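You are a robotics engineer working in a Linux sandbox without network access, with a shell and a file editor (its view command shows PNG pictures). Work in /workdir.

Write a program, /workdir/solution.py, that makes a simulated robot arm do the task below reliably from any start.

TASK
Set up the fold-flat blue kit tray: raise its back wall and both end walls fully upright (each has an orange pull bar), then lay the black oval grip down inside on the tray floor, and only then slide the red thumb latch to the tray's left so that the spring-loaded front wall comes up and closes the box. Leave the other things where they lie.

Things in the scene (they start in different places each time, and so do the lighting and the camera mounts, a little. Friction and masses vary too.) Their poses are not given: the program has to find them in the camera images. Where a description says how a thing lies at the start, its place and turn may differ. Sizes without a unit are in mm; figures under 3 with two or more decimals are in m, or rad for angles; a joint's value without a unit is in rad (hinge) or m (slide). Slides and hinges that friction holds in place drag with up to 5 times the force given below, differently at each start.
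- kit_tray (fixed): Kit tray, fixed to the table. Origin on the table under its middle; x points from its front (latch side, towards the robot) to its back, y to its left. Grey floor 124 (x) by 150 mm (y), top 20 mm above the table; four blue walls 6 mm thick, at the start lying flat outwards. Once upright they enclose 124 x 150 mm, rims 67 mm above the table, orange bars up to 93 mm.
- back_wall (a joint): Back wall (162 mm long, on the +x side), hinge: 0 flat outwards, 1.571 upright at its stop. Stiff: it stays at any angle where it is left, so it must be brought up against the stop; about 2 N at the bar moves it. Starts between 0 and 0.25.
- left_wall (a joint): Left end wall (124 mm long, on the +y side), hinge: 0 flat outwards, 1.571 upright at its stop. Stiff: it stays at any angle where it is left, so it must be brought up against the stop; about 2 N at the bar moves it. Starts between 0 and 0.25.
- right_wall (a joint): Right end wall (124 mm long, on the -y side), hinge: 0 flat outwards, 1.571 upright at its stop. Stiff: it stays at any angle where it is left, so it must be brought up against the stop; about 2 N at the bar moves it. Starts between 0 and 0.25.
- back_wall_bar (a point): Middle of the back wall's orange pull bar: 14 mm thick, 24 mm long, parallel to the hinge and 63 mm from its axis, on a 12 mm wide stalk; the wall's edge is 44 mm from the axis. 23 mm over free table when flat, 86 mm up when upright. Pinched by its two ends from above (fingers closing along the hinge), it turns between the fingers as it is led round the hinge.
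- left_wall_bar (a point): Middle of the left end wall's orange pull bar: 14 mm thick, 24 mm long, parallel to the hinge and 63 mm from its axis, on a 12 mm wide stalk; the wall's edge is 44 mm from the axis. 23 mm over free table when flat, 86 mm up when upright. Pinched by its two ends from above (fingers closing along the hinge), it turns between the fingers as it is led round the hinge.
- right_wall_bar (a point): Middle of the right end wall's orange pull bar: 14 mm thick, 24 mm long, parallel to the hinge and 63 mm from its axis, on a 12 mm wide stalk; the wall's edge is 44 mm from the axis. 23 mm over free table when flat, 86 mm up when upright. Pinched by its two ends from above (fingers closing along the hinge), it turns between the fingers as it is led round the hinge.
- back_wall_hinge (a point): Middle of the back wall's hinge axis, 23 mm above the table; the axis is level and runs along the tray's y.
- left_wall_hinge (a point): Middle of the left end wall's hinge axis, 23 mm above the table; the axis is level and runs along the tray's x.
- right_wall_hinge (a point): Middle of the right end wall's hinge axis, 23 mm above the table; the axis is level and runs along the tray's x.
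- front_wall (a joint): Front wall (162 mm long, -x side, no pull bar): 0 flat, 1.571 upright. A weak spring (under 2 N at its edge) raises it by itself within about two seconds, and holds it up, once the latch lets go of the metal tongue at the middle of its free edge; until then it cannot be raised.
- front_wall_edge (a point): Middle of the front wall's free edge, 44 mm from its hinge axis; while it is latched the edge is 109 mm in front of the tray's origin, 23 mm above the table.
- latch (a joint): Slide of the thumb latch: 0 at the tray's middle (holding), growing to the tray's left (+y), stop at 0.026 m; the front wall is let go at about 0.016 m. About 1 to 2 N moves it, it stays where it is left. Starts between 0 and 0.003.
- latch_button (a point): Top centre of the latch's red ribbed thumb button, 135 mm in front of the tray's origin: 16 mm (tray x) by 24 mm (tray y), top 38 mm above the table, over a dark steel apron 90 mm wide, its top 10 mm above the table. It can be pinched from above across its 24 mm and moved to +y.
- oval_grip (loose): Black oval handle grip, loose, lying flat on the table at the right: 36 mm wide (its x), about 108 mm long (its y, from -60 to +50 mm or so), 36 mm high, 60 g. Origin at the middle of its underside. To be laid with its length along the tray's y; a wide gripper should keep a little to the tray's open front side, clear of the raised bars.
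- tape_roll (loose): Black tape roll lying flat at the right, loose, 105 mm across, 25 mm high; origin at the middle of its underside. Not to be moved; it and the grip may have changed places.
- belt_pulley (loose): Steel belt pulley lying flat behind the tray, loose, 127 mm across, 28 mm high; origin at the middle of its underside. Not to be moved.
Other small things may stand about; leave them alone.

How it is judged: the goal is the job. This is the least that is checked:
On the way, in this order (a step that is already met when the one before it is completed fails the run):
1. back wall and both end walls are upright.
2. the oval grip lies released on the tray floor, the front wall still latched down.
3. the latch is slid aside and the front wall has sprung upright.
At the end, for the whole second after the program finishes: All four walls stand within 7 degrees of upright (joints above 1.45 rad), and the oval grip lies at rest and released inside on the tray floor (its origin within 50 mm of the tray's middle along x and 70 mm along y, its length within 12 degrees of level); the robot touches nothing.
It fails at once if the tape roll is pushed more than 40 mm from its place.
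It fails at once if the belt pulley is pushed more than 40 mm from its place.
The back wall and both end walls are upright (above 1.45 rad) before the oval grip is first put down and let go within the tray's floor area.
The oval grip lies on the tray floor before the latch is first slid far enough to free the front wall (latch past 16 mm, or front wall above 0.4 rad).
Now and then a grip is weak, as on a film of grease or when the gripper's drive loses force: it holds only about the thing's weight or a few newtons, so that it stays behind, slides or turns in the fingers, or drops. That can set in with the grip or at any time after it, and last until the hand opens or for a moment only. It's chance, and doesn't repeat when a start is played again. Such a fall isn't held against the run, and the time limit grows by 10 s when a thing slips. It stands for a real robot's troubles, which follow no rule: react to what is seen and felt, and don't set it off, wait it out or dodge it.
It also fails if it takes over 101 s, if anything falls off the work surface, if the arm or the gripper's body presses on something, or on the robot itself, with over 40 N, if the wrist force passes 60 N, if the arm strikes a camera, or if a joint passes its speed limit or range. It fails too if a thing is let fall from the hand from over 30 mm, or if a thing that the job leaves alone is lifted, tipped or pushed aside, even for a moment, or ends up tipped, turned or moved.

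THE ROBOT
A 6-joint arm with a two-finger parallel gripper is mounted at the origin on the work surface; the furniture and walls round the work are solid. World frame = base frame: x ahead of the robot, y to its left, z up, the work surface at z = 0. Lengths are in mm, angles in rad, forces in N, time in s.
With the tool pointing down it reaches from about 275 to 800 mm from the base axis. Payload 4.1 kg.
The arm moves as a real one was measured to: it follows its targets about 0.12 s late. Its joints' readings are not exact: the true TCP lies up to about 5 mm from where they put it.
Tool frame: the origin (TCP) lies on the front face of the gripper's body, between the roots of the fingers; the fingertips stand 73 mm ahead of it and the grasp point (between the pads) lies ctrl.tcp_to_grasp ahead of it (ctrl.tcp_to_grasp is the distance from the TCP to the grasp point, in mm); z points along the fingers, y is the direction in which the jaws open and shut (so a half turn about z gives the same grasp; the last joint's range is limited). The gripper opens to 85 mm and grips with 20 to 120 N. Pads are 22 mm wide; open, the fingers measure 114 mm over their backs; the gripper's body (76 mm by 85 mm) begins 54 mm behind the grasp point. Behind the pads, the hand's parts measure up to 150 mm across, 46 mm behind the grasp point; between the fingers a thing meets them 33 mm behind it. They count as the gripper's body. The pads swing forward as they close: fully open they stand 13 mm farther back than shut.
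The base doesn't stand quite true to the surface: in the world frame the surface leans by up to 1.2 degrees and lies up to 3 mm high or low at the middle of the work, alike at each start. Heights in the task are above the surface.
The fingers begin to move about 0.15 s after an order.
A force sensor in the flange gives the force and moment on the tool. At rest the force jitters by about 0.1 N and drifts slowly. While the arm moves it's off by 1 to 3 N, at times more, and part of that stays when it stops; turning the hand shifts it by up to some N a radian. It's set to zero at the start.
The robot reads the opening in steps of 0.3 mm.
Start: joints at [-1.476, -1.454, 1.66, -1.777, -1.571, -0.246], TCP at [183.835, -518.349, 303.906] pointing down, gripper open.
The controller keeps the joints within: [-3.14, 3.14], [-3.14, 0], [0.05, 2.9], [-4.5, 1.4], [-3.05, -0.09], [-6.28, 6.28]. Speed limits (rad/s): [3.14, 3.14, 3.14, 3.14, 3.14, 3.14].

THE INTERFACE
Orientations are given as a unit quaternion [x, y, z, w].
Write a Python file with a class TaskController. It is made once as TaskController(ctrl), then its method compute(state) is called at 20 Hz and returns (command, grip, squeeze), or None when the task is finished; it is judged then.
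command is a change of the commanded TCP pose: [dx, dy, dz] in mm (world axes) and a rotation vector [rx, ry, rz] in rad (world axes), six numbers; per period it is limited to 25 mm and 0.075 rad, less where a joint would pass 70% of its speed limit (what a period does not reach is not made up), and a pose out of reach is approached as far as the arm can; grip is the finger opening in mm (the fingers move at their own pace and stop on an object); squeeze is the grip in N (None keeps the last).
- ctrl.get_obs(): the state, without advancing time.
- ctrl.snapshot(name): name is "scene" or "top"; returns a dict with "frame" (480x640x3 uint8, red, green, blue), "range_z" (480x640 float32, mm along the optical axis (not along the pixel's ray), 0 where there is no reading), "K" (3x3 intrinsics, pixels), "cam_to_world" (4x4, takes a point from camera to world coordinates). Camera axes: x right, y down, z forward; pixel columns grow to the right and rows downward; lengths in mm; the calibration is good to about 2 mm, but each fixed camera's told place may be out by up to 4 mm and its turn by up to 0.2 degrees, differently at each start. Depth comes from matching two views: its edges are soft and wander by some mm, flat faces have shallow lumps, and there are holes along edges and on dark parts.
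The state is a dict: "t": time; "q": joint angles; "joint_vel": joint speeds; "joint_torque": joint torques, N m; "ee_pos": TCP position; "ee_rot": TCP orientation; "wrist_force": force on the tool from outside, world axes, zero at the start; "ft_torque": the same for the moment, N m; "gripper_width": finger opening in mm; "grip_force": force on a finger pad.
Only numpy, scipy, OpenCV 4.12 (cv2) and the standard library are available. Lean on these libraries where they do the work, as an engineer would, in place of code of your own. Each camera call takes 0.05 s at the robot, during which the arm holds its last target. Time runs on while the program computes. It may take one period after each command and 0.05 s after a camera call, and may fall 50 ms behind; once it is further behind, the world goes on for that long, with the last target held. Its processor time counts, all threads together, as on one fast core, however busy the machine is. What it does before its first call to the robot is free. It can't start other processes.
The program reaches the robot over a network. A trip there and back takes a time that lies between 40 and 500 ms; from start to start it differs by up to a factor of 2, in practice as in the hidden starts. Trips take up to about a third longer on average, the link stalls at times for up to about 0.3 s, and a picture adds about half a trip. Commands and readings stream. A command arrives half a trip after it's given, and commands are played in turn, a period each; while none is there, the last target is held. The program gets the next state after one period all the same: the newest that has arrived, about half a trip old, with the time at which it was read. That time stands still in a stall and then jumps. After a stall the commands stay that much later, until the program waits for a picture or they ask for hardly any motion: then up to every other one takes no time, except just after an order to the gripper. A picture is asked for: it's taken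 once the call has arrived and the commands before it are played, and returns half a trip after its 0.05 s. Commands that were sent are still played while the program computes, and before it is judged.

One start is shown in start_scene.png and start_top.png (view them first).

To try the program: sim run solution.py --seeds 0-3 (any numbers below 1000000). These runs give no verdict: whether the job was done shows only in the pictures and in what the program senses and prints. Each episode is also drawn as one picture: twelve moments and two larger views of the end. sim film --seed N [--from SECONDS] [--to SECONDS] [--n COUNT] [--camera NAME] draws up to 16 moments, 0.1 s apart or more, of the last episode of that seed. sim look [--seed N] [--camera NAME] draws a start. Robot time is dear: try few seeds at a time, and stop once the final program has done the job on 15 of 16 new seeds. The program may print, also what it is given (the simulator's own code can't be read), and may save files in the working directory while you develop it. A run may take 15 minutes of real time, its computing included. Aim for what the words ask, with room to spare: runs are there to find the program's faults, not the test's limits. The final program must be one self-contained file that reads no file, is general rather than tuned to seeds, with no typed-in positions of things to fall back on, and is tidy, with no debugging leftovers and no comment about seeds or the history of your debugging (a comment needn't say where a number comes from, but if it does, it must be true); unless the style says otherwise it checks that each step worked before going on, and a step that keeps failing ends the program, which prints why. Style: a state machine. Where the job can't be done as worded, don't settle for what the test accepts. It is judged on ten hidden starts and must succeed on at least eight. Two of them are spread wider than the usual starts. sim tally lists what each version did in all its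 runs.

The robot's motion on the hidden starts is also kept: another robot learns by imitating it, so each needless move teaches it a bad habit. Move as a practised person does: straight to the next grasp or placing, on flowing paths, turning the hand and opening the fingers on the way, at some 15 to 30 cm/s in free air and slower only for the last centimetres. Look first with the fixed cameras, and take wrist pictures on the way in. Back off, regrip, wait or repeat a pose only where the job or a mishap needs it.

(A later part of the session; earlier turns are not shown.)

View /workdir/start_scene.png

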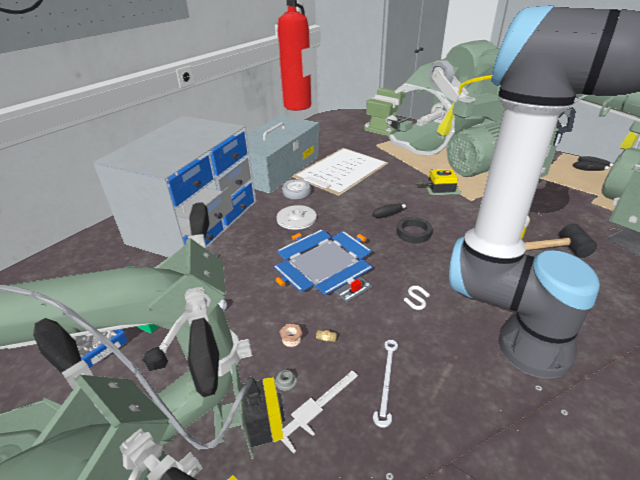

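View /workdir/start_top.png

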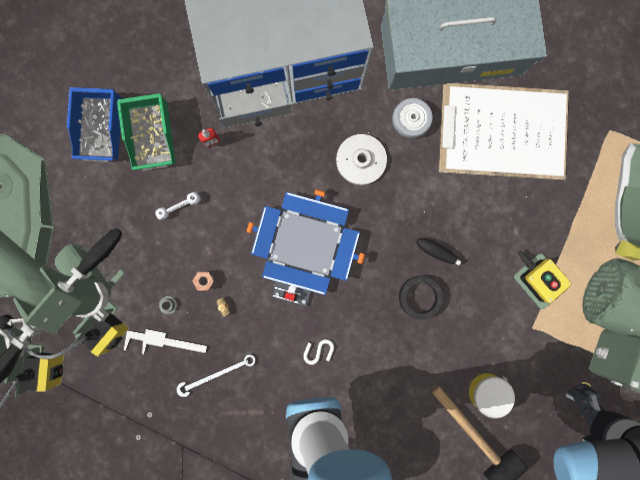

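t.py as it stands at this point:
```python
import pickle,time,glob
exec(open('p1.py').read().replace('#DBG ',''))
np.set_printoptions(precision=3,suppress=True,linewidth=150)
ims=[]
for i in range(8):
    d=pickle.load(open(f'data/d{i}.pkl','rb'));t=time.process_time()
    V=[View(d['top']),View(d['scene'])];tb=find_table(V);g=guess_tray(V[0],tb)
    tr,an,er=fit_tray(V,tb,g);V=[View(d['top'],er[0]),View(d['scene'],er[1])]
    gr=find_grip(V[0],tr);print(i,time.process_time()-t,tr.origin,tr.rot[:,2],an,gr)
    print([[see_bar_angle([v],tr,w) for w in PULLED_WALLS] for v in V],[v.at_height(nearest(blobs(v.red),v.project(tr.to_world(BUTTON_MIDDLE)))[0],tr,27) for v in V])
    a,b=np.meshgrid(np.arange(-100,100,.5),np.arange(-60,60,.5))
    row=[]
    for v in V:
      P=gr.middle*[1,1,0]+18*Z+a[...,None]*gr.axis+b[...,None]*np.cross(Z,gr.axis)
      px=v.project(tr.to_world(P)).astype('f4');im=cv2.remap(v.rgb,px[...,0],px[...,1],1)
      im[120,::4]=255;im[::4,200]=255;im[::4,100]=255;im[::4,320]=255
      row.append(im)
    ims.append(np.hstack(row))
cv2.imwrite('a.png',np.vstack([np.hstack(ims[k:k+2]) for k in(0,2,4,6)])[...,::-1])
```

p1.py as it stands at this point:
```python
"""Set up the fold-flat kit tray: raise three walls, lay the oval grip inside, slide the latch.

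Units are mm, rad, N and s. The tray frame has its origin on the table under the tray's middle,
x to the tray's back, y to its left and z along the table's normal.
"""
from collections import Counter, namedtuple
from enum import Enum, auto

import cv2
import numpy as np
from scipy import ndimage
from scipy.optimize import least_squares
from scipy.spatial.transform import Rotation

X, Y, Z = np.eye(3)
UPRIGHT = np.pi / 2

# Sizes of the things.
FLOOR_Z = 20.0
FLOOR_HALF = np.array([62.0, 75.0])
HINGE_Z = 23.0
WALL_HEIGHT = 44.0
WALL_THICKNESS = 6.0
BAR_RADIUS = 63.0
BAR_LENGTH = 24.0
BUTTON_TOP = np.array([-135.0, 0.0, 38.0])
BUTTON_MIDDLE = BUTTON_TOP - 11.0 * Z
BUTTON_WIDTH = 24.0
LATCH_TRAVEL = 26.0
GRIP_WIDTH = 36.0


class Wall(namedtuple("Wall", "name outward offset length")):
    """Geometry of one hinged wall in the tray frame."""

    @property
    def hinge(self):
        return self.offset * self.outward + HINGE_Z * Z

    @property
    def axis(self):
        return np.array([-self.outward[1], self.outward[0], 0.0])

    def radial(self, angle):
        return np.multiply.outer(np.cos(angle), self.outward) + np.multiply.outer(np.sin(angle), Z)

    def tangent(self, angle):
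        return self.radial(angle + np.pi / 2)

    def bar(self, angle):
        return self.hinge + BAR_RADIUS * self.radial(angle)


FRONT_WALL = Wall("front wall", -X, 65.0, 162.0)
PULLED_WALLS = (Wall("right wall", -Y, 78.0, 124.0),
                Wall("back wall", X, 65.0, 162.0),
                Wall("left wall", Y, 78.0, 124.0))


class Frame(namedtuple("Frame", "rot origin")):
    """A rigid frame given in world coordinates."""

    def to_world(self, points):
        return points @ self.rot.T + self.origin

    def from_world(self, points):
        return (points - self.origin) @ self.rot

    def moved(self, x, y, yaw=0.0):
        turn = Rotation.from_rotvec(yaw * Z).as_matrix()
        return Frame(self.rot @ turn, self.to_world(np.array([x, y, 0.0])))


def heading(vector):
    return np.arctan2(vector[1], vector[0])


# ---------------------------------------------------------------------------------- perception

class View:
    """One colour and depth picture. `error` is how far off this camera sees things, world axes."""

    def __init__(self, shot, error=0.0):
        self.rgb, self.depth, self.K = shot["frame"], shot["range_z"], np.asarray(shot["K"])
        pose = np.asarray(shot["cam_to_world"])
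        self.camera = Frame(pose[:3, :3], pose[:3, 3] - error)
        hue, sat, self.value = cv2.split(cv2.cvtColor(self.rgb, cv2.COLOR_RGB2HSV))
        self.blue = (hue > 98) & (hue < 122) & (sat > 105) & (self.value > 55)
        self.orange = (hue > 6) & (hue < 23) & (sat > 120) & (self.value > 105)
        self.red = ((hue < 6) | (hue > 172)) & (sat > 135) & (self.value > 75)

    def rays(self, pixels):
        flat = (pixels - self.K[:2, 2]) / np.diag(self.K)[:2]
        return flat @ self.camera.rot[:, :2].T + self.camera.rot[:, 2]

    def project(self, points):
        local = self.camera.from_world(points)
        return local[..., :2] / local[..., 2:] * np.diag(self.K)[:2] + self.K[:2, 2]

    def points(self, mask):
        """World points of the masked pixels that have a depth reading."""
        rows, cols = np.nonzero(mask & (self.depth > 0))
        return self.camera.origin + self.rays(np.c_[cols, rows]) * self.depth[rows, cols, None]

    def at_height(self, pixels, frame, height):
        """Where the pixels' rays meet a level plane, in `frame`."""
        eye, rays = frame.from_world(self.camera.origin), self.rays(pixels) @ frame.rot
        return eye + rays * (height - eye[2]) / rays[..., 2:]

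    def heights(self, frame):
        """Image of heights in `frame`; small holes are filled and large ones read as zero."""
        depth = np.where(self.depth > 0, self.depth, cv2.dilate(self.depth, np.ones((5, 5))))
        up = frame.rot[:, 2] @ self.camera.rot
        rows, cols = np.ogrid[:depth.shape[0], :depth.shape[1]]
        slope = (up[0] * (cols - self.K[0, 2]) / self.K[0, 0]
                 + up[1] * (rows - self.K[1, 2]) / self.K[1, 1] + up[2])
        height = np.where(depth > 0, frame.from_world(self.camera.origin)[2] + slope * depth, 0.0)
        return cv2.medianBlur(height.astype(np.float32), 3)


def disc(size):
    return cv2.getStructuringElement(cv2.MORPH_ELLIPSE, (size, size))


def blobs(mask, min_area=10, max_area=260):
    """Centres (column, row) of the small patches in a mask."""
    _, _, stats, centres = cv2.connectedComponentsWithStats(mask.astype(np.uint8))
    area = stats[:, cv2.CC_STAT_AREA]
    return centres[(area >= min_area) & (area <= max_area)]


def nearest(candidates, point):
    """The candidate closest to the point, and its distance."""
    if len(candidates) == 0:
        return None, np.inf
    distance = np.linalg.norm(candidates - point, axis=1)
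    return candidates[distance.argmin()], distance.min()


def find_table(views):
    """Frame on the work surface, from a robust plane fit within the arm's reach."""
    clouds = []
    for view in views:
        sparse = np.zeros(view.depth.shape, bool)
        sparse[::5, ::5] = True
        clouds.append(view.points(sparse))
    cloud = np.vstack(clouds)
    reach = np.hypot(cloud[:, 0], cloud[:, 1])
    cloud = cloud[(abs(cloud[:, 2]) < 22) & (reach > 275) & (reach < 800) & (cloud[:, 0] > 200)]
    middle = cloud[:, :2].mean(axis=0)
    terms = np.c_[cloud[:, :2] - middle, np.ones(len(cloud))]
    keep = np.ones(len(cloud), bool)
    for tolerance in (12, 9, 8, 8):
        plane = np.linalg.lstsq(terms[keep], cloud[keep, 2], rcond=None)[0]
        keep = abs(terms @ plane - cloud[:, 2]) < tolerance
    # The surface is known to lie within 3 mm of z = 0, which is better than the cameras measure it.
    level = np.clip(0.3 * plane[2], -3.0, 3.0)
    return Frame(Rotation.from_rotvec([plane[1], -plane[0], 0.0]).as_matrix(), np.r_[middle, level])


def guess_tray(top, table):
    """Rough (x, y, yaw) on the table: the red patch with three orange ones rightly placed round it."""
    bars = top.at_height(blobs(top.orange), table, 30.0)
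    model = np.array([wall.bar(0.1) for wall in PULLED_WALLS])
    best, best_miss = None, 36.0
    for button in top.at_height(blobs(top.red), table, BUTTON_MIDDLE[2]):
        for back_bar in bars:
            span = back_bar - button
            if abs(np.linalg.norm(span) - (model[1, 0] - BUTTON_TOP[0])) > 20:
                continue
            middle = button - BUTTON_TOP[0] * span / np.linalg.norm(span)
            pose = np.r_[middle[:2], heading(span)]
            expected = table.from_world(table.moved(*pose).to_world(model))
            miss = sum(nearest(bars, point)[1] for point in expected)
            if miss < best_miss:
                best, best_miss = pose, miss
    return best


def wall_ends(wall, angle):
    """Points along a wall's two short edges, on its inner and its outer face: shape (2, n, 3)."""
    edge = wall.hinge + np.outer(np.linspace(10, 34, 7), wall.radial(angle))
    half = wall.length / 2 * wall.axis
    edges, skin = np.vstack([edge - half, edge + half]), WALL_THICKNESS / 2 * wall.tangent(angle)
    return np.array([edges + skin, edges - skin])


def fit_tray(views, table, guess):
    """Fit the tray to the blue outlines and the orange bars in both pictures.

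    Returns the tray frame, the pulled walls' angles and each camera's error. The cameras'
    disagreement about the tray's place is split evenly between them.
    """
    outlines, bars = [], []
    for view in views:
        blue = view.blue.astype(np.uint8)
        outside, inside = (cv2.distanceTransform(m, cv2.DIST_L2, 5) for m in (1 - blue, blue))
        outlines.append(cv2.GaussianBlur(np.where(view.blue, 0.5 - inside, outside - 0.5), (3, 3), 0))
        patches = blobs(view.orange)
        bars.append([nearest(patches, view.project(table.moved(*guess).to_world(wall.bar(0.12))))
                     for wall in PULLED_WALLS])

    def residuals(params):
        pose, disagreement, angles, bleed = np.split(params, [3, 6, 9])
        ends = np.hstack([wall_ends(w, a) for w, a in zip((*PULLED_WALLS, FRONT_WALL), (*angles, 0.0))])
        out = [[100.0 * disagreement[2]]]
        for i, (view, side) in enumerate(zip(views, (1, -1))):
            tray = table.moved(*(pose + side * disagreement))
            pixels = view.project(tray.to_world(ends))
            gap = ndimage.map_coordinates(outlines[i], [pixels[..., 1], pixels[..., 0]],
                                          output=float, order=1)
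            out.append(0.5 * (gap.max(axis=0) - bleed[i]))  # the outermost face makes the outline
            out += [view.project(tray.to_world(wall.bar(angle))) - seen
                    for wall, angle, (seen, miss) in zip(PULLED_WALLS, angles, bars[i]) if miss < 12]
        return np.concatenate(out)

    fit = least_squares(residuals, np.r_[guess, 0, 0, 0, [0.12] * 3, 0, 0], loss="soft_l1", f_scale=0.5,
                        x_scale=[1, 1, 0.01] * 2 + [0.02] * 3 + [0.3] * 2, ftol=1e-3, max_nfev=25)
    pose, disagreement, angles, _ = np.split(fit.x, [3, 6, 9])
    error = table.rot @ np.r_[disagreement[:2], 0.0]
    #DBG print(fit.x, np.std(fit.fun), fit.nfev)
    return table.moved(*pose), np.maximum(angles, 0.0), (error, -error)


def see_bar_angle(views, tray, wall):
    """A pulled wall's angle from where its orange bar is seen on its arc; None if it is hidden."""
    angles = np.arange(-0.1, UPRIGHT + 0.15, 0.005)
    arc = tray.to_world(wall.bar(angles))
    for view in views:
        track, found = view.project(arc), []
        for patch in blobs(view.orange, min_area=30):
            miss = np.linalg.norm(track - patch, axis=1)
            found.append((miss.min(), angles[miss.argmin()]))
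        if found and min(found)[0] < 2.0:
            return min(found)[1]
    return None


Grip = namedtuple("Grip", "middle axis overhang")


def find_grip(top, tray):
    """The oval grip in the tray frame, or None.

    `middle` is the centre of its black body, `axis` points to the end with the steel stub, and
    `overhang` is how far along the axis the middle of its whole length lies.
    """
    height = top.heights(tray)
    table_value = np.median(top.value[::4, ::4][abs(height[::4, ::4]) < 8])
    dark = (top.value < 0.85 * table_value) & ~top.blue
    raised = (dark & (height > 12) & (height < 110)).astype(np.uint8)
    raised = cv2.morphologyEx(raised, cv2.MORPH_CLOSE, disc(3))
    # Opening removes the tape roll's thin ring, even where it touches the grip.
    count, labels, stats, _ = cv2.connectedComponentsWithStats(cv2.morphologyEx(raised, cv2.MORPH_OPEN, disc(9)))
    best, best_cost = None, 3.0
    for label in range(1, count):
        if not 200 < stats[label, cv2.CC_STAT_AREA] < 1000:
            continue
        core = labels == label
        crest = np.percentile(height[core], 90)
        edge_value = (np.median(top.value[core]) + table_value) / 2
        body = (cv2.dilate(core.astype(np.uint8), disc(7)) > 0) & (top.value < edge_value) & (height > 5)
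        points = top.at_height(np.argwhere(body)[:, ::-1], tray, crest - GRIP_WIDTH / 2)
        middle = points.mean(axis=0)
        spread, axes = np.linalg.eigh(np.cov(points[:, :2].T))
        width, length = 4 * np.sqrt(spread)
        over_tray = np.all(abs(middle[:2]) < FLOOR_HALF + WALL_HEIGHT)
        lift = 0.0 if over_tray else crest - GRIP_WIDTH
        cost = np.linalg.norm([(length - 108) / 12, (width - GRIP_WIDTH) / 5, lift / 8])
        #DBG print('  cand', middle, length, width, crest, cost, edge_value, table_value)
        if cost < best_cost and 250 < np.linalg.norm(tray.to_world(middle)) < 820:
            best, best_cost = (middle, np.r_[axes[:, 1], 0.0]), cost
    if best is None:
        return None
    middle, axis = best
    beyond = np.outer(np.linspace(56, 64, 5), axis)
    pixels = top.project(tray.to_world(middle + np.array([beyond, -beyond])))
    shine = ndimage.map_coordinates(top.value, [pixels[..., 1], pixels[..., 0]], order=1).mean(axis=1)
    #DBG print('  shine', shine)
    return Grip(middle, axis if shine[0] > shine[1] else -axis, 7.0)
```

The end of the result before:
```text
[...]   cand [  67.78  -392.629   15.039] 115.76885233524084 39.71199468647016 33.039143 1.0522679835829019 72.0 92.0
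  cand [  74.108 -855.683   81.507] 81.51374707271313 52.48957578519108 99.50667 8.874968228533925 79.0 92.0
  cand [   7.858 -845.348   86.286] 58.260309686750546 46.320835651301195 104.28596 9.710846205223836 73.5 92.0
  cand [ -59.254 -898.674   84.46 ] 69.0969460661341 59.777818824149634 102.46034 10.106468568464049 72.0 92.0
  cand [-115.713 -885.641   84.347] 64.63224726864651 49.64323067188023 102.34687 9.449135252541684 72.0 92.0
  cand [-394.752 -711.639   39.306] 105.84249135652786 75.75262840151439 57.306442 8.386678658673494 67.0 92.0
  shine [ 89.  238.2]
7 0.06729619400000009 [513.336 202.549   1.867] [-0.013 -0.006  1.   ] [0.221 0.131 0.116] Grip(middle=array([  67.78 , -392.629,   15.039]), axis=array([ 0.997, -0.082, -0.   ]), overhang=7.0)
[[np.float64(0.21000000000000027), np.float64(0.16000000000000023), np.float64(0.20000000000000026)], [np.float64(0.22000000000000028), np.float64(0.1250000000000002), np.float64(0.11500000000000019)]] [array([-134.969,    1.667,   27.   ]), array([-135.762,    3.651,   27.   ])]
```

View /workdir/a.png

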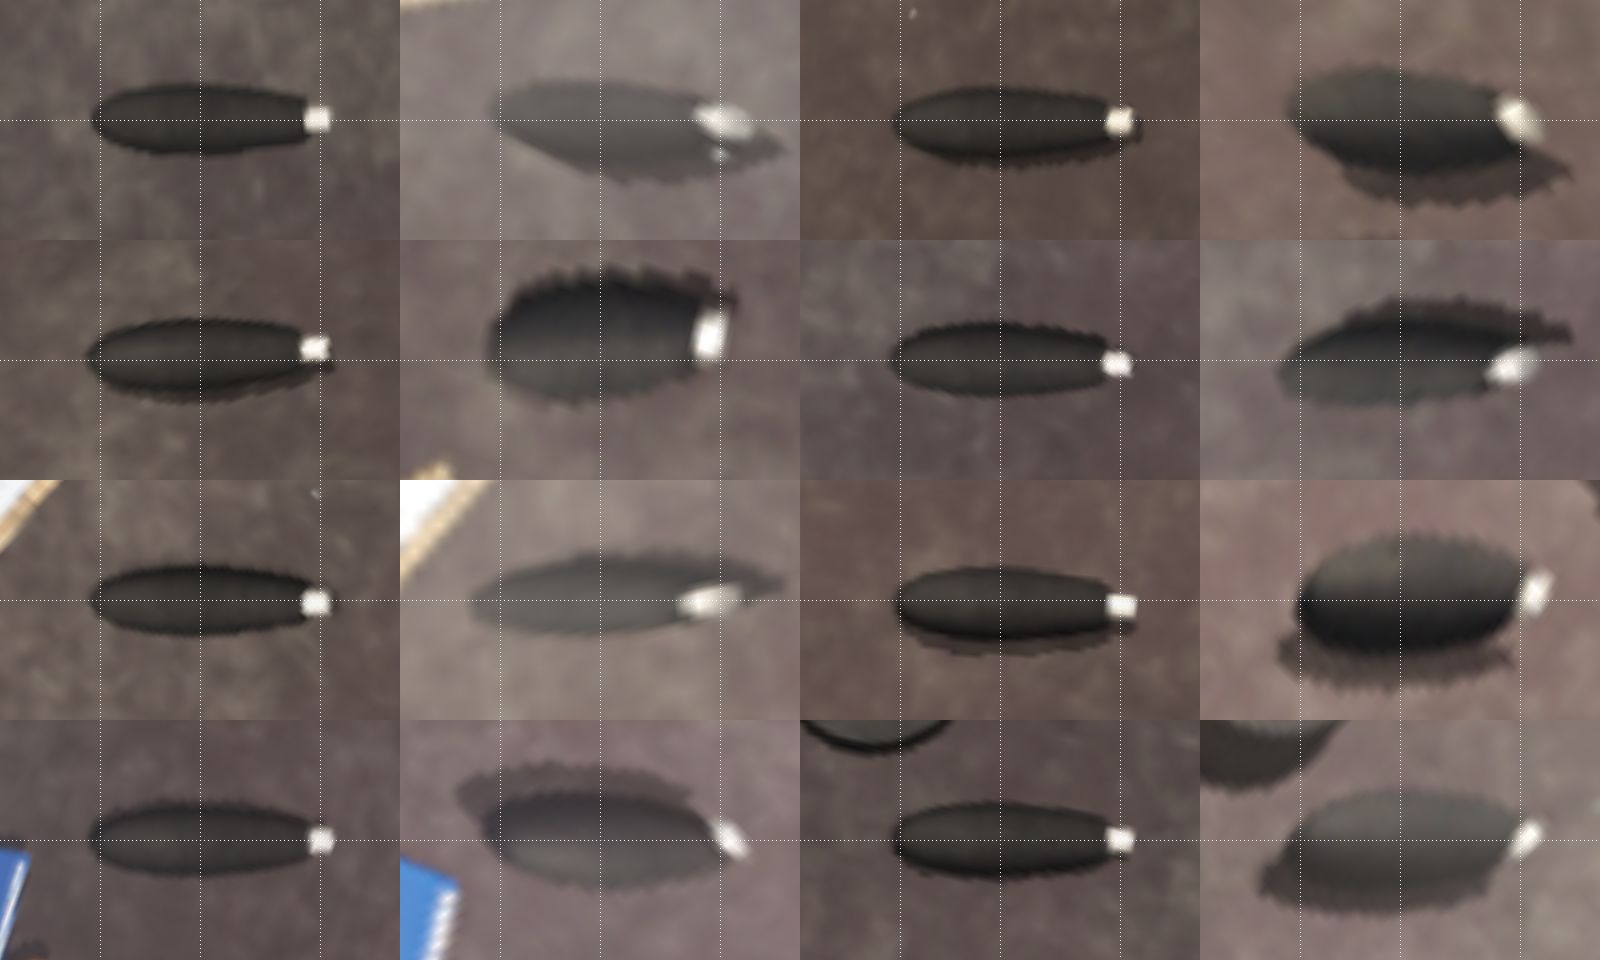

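```bash
cd /workdir; python3 - <<'E'
s=open('p1.py').read()
a=s.index('def find_table');b=s.index('def guess_tray')
s=s[:a]+'''def find_table(views):
    """Frame on the work surface, from each camera's robust plane fit within the arm's reach."""
    middle, planes = np.array([np.mean(REACH), 0.0]), []
    for view in views:
        sparse = np.zeros(view.depth.shape, bool)
        sparse[::4, ::4] = True
        cloud = view.points(sparse)
        reach = np.hypot(cloud[:, 0], cloud[:, 1])
        cloud = cloud[(abs(cloud[:, 2]) < 25) & (reach > REACH[0]) & (reach < REACH[1]) & (cloud[:, 0] > 100)]
        terms = np.c_[cloud[:, :2] - middle, np.ones(len(cloud))]
        keep = np.ones(len(cloud), bool)
        for tolerance in (10, 7, 5, 5, 5):
            plane = np.linalg.lstsq(terms[keep], cloud[keep, 2], rcond=None)[0]
            keep = abs(terms @ plane - cloud[:, 2]) < tolerance
        planes.append(plane)
    slope_x, slope_y, level = np.mean(planes, axis=0)
    # The surface is known to lie within 3 mm of z = 0, which is better than the cameras measure it.
    level = np.clip(0.3 * level, -3.0, 3.0)
    return Frame(Rotation.from_rotvec([slope_y, -slope_x, 0.0]).as_matrix(), np.r_[middle, level])


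'''+s[b:]
s=s.replace("# Sizes of the things.","""# The robot.
PERIOD = 0.05
REACH = (275.0, 800.0)
FINGER_LENGTH = 73.0

# Sizes of the things.""")
s=s.replace("(height > 5)","(height > 9)").replace("        if cost < best_cost and 250 < np.linalg.norm(tray.to_world(middle)) < 820:","""        in_reach = np.linalg.norm(tray.to_world(middle)) < REACH[1] + 60
        if cost < best_cost and in_reach and middle[1] < 220:""").replace("-axis, 7.0)","-axis, 6.0)").replace("min_area=30","min_area=18")
open('p1.py','w').write(s)
E
python3 t.py | grep -v -e cand -e shine | sed 's/np.float64//g' | cut -c1-220
cat > p2.py <<'E'


# -------------------------------------------------------------------------------------- motion

CRUISE = 280.0
ACCELERATION = 750.0
TURN_RATE = 1.35


def plan_path(points, turn, turn_span, slow_length, slow_speed):
    """Poses (x, y, z, turn so far), one a period, along a polyline with rounded corners.

    The hand turns between `turn_span[0]` mm from the start and `turn_span[1]` mm from the end.
    """
    points = np.array(points, float)
    points = points[np.r_[True, np.linalg.norm(np.diff(points, axis=0), axis=1) > 1e-3]]
    if len(points) < 2:
        return np.zeros((0, 4))
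    legs = np.linalg.norm(np.diff(points, axis=0), axis=1)
    share = np.full(len(legs), 0.5)
    share[[0, -1]] = 0.55
    share = np.minimum(share, 90.0 / legs)
    curve, u = [points[:1]], np.linspace(0.01, 0.99, 40)[:, None]
    for i, corner in enumerate(points[1:-1], 1):
        entry, leave = share[i - 1] * (points[i - 1] - corner), share[i] * (points[i + 1] - corner)
        curve.append(corner + (1 - u) ** 2 * entry + u ** 2 * leave)
    curve = np.vstack(curve + [points[-1:]])
    along = np.r_[0, np.cumsum(np.linalg.norm(np.diff(curve, axis=0), axis=1))]
    s, step = np.linspace(0, along[-1], int(along[-1]) + 8, retstep=True)
    path = np.column_stack([np.interp(s, along, column) for column in curve.T])

    lead, tail = np.minimum(turn_span, 0.35 * s[-1])
    turning = np.interp((s - lead) / (s[-1] - lead - tail), [0, 0.15, 0.85, 1], [0, 1, 1, 0])
    angle = turn * np.cumsum(turning) / turning.sum()
    bend = np.linalg.norm(np.gradient(np.gradient(path, step, axis=0), step, axis=0), axis=1)
    speed = np.minimum(CRUISE, np.sqrt(1.5 * ACCELERATION / (ndimage.uniform_filter1d(bend, 7) + 1e-6)))
    speed = np.minimum(speed, TURN_RATE / (abs(np.gradient(angle, step)) + 1e-9))
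    speed = np.where(s > s[-1] - slow_length, np.minimum(speed, slow_speed), speed)
    speed[[0, -1]] = 0.0
    gain = 2 * ACCELERATION * s
    squared = np.minimum.accumulate(speed ** 2 - gain) + gain
    squared = np.minimum.accumulate((squared + gain)[::-1])[::-1] - gain
    speed = np.sqrt(np.maximum(squared, 0.0))
    time = np.r_[0, np.cumsum(2 * step / (speed[1:] + speed[:-1]))]
    ticks = np.linspace(0, time[-1], int(np.ceil(time[-1] / PERIOD)) + 1)[1:]
    return np.column_stack([np.interp(ticks, time, column) for column in (*path.T, angle)])


class Arm:
    """The hand, pointing down at the table, commanded and sensed in the tray frame.

    `target` is the commanded point between the fingertips and `yaw` the heading along which the
    fingers close. The moves are generators that yield one robot command a period.
    """

    def __init__(self, frame, state):
        self.frame, self.state = frame, state
        self.sent_pos, self.sent_rot = np.array(state["ee_pos"]), Rotation.from_quat(state["ee_rot"])
        self.target = self.tip
        self.yaw = heading(self.sent_rot.apply(Y) @ frame.rot)
        self.opening, self.squeeze = 85.0, 20.0
        self.force_zero = np.zeros(3)

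    @property
    def tip(self):
        ahead = Rotation.from_quat(self.state["ee_rot"]).apply(FINGER_LENGTH * Z)
        return self.frame.from_world(self.state["ee_pos"] + ahead)

    @property
    def width(self):
        return self.state["gripper_width"]

    @property
    def force(self):
        return (self.state["wrist_force"] - self.force_zero) @ self.frame.rot

    def tare(self):
        self.force_zero = np.array(self.state["wrist_force"])

    def step(self, target=None, yaw=None):
        """The command that takes the hand to a nearby pose, or holds it."""
        self.target = self.target if target is None else np.array(target)
        self.yaw = self.yaw if yaw is None else yaw
        closing = np.array([np.cos(self.yaw), np.sin(self.yaw), 0.0])
        rot = Rotation.from_matrix(self.frame.rot @ np.column_stack([np.cross(Z, closing), closing, -Z]))
        shift = limited(self.frame.to_world(self.target + FINGER_LENGTH * Z) - self.sent_pos, 24.0)
        turn = limited((rot * self.sent_rot.inv()).as_rotvec(), 0.074)
        self.sent_pos, self.sent_rot = self.sent_pos + shift, Rotation.from_rotvec(turn) * self.sent_rot
        return np.r_[shift, turn], self.opening, self.squeeze

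    def turn_to(self, closing):
        """The smaller turn after which the fingers close along the given line."""
        return (heading(closing) - self.yaw + np.pi / 2) % np.pi - np.pi / 2

    def move(self, points, closing=None, turn_span=(12.0, 22.0), slow_length=0.0, slow_speed=70.0):
        start = self.yaw
        turn = 0.0 if closing is None else self.turn_to(closing)
        for pose in plan_path([self.target, *points], turn, turn_span, slow_length, slow_speed):
            yield self.step(pose[:3], start + pose[3])


def limited(vector, limit):
    return vector * min(1.0, limit / (np.linalg.norm(vector) + 1e-12))
E
cat > e1.py <<'E'

import pickle
class TaskController:
    def __init__(s,c): s.c=c; s.g=s.run(); s.arm=None; s.tag=''; s.log=[]; s.shots={}
    def compute(s,st):
        if s.arm:
            a=s.arm;a.state=st
            s.log.append('%.2f %s tgt%s tip%s F%s w%.1f g%.1f'%(st['t'],s.tag,a.target.round(1),a.tip.round(1),a.force.round(1),a.width,st['grip_force']))
        r=next(s.g,None)
        if r is None:
            n='data/e_%d'%s.tray.origin[0]; open(n+'.txt','w').write('\n'.join(s.log)); pickle.dump((s.shots,tuple(s.tray),s.er),open(n+'.pkl','wb')); print(n)
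        return r
    def wait(s,n):
        for _ in range(n): yield s.arm.step()
    def snap(s,k): s.shots[k]=[s.c.snapshot(n) for n in('top','scene')]
    def run(s):
        np.set_printoptions(suppress=True)
        V=[View(s.c.snapshot(n)) for n in('top','scene')];tb=find_table(V)
        s.tray,an,s.er=fit_tray(V,tb,guess_tray(V[0],tb)); print(an)
        a=s.arm=Arm(s.tray,s.c.get_obs())
        for w,t in zip(PULLED_WALLS,an):
            off=2*w.outward-8*Z; p=w.bar(t)+off; a.opening=48; s.tag='go'
            via=[a.target+35*Z] if a.target[2]<150 else []
            yield from a.move(via+[p+55*Z,p],w.axis,slow_length=15)
            s.tag='close';a.tare();a.opening=0
            yield from s.wait(16)
            s.tag='centre'
            for _ in range(16):
                off=off+w.axis*np.clip(a.force@w.axis*.01,-.4,.4); yield a.step(w.bar(t)+off)
            s.tag='arc'
            while t<UPRIGHT+.12:
                t+=.05 if t<1.35 else .012
                for d in(w.axis,w.radial(t)): off=off+d*np.clip(a.force@d*.01,-.4,.4)
                yield a.step(w.bar(t)+off)
                if t>1.4 and a.force@w.outward>12:break
            yield from s.wait(5)
            s.tag='open';a.opening=48
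            yield from s.wait(10)
            s.snap(w.name)
        s.tag='go';a.opening=24
        yield from a.move([a.target+45*Z,np.array([-20,0,120.]),np.array([-20,0,29.])])
        yield from s.wait(6);a.tare();s.tag='touch'
        while a.force[2]<4: yield a.step(a.target-.25*Z)
        yield from s.wait(8)
        yield from a.move([a.target+45*Z])
E
cat p1.py p2.py e1.py > x.py; sim run x.py --seeds 0-2; ls pics data
```

```text
[49.077  4.373 -0.291  4.471  0.156 -0.001  0.229  0.095  0.257  0.009  0.374] 0.1005701194557259 10
0 0.14893921 [586.574   4.372   0.472] [-0.01  -0.006  1.   ] [0.229 0.095 0.257] Grip(middle=array([ 128.15 , -273.789,   21.6  ]), axis=array([-0.359,  0.933,  0.   ]), overhang=6.0)
[[(0.21000000000000027), (0.17000000000000023), (0.20000000000000026)], [(0.2350000000000003), (0.09000000000000016), (0.26000000000000034)]] [array([-135.508,    2.285,   27.   ]), array([-136.06 ,    3.112,   27.   ])]
[51.578 61.627  0.269 -1.532  0.665 -0.     0.101  0.195  0.14   0.015  0.297] 0.07578163036762421 10
1 0.13460208799999984 [589.072  61.623  -0.084] [-0.011 -0.007  1.   ] [0.101 0.195 0.14 ] Grip(middle=array([-164.593, -323.572,   12.597]), axis=array([0.62 , 0.785, 0.   ]), overhang=6.0)
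[[(0.10500000000000018), (0.16500000000000023), (0.15500000000000022)], [(0.10500000000000018), (0.19500000000000026), (0.1400000000000002)]] [array([-135.206,    0.783,   27.   ]), array([-135.254,    3.031,   27.   ])]
[  9.097 148.402  -0.244   3.9    -3.071  -0.001   0.168   0.257   0.128   0.022   0.356] 0.0857441583895105 11
2 0.11670259599999988 [546.59  148.398   0.459] [-0.011 -0.007  1.   ] [0.168 0.257 0.128] Grip(middle=array([ 162.573, -363.208,   18.974]), axis=array([-0.837, -0.546,  0.   ]), overhang=6.0)
[[(0.16500000000000023), (0.20500000000000027), (0.21500000000000027)], [(0.17500000000000024), (0.26000000000000034), (0.1250000000000002)]] [array([-135.701,    1.025,   27.   ]), array([-135.437,    1.408,   27.   ])]
[ 36.9   142.681   0.051  -1.333  -1.781   0.002   0.215   0.17    0.127   0.07    0.142] 0.13402154919332057 8
3 0.11175806399999999 [574.397 142.681   1.301] [-0.011 -0.002  1.   ] [0.215 0.17  0.127] Grip(middle=array([ -12.285, -384.235,   16.723]), axis=array([-0.856,  0.517,  0.   ]), overhang=6.0)
[[(0.21000000000000027), (0.15500000000000022), (0.19500000000000026)], [(0.22000000000000028), (0.17500000000000024), (0.1300000000000002)]] [array([-135.057,    0.549,   27.   ]), array([-135.936,    1.49 ,   27.   ])]
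[ 9.35  35.031 -0.252 -2.26   0.813 -0.002  0.252  0.15   0.107  0.097  0.237] 0.08069325164229937 10
4 0.12485352300000008 [546.848  35.03    0.948] [-0.01  -0.005  1.   ] [0.252 0.15  0.107] Grip(middle=array([ 168.192, -342.167,   17.985]), axis=array([-0.859,  0.511,  0.   ]), overhang=6.0)
[[(0.26000000000000034), (0.11500000000000019), (0.19500000000000026)], [(0.25500000000000034), (0.15500000000000022), (0.10500000000000018)]] [array([-134.745,    1.621,   27.   ]), array([-136.891,    2.675,   27.   ])
[ 41.979 101.803  -0.129  -3.132   0.523  -0.002   0.243   0.229   0.049   0.079   0.186] 0.11764342371503565 12
5 0.16048933499999984 [579.475 101.801  -0.31 ] [-0.01  -0.004  1.   ] [0.243 0.229 0.049] Grip(middle=array([-103.841, -474.557,   10.076]), axis=array([ 1.   ,  0.014, -0.   ]), overhang=6.0)
[[(0.21000000000000027), (0.1300000000000002), (0.16000000000000023)], [(0.25000000000000033), (0.2300000000000003), (0.05000000000000013)]] [array([-135.334,    3.213,   27.   ]), array([-136.921,    3.897,   27.   ])]
[ 19.266 -66.311  -0.075  -2.283   0.11    0.001   0.227   0.131   0.002   0.009   0.281] 0.12144360898637259 8
6 0.10145429100000003 [556.766 -66.311  -0.092] [-0.012 -0.003  1.   ] [0.227 0.131 0.002] Grip(middle=array([ -91.135, -203.271,   15.543]), axis=array([-0.271, -0.963, -0.   ]), overhang=6.0)
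[[(0.21000000000000027), (0.15000000000000022), (0.06000000000000014)], [(0.2350000000000003), (0.1300000000000002), (8.326672684688674e-17)]] [array([-135.75 ,   -0.196,   27.   ]), array([-137.399,    2.688,   27.   ])
[-23.837 202.3    -0.163   2.547  -0.986  -0.      0.221   0.134   0.115   0.03    0.389] 0.10433498489774395 9
7 0.1227800939999999 [513.658 202.298   0.968] [-0.013 -0.006  1.   ] [0.221 0.134 0.115] Grip(middle=array([  67.574, -393.191,   15.859]), axis=array([ 0.997, -0.077, -0.   ]), overhang=6.0)
[[(0.20000000000000026), (0.16000000000000023), (0.22000000000000028)], [(0.22000000000000028), (0.1300000000000002), (0.11500000000000019)]] [array([-135.059,    1.632,   27.   ]), array([-136.013,    3.658,   27.   ])]
seed 0: ran (26.29 s)
  peaks (forces smoothed over 0.04 s; joint_speed as a share of its limit): {'wrist_N': 46.5, 'joint_speed': 0.48}
  printed:
    [0.22903057 0.09544548 0.25688521]
    data/e_586
seed 1: ran (27.13 s)
  peaks (forces smoothed over 0.04 s; joint_speed as a share of its limit): {'wrist_N': 38.6, 'joint_speed': 0.48}
  printed:
    [0.10102902 0.19526285 0.14010953]
    data/e_589
seed 2: ran (27.95 s)
  peaks (forces smoothed over 0.04 s; joint_speed as a share of its limit): {'wrist_N': 40.08, 'joint_speed': 0.49}
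  printed:
    [0.16754191 0.25721798 0.12840583]
    data/e_546
seed 0 drawn, picture: /workdir/pics/film_11_0.png
seed 1 drawn, picture: /workdir/pics/film_11_1.png
seed 2 drawn, picture: /workdir/pics/film_11_2.png
3 run
data:
d0.pkl
d1.pkl
d2.pkl
d3.pkl
d4.pkl
d5.pkl
d6.pkl
d7.pkl
e_546.pkl
e_546.txt
e_586.pkl
e_586.txt
e_589.pkl
e_589.txt

pics:
film_11_0.png
film_11_1.png
film_11_2.png
```

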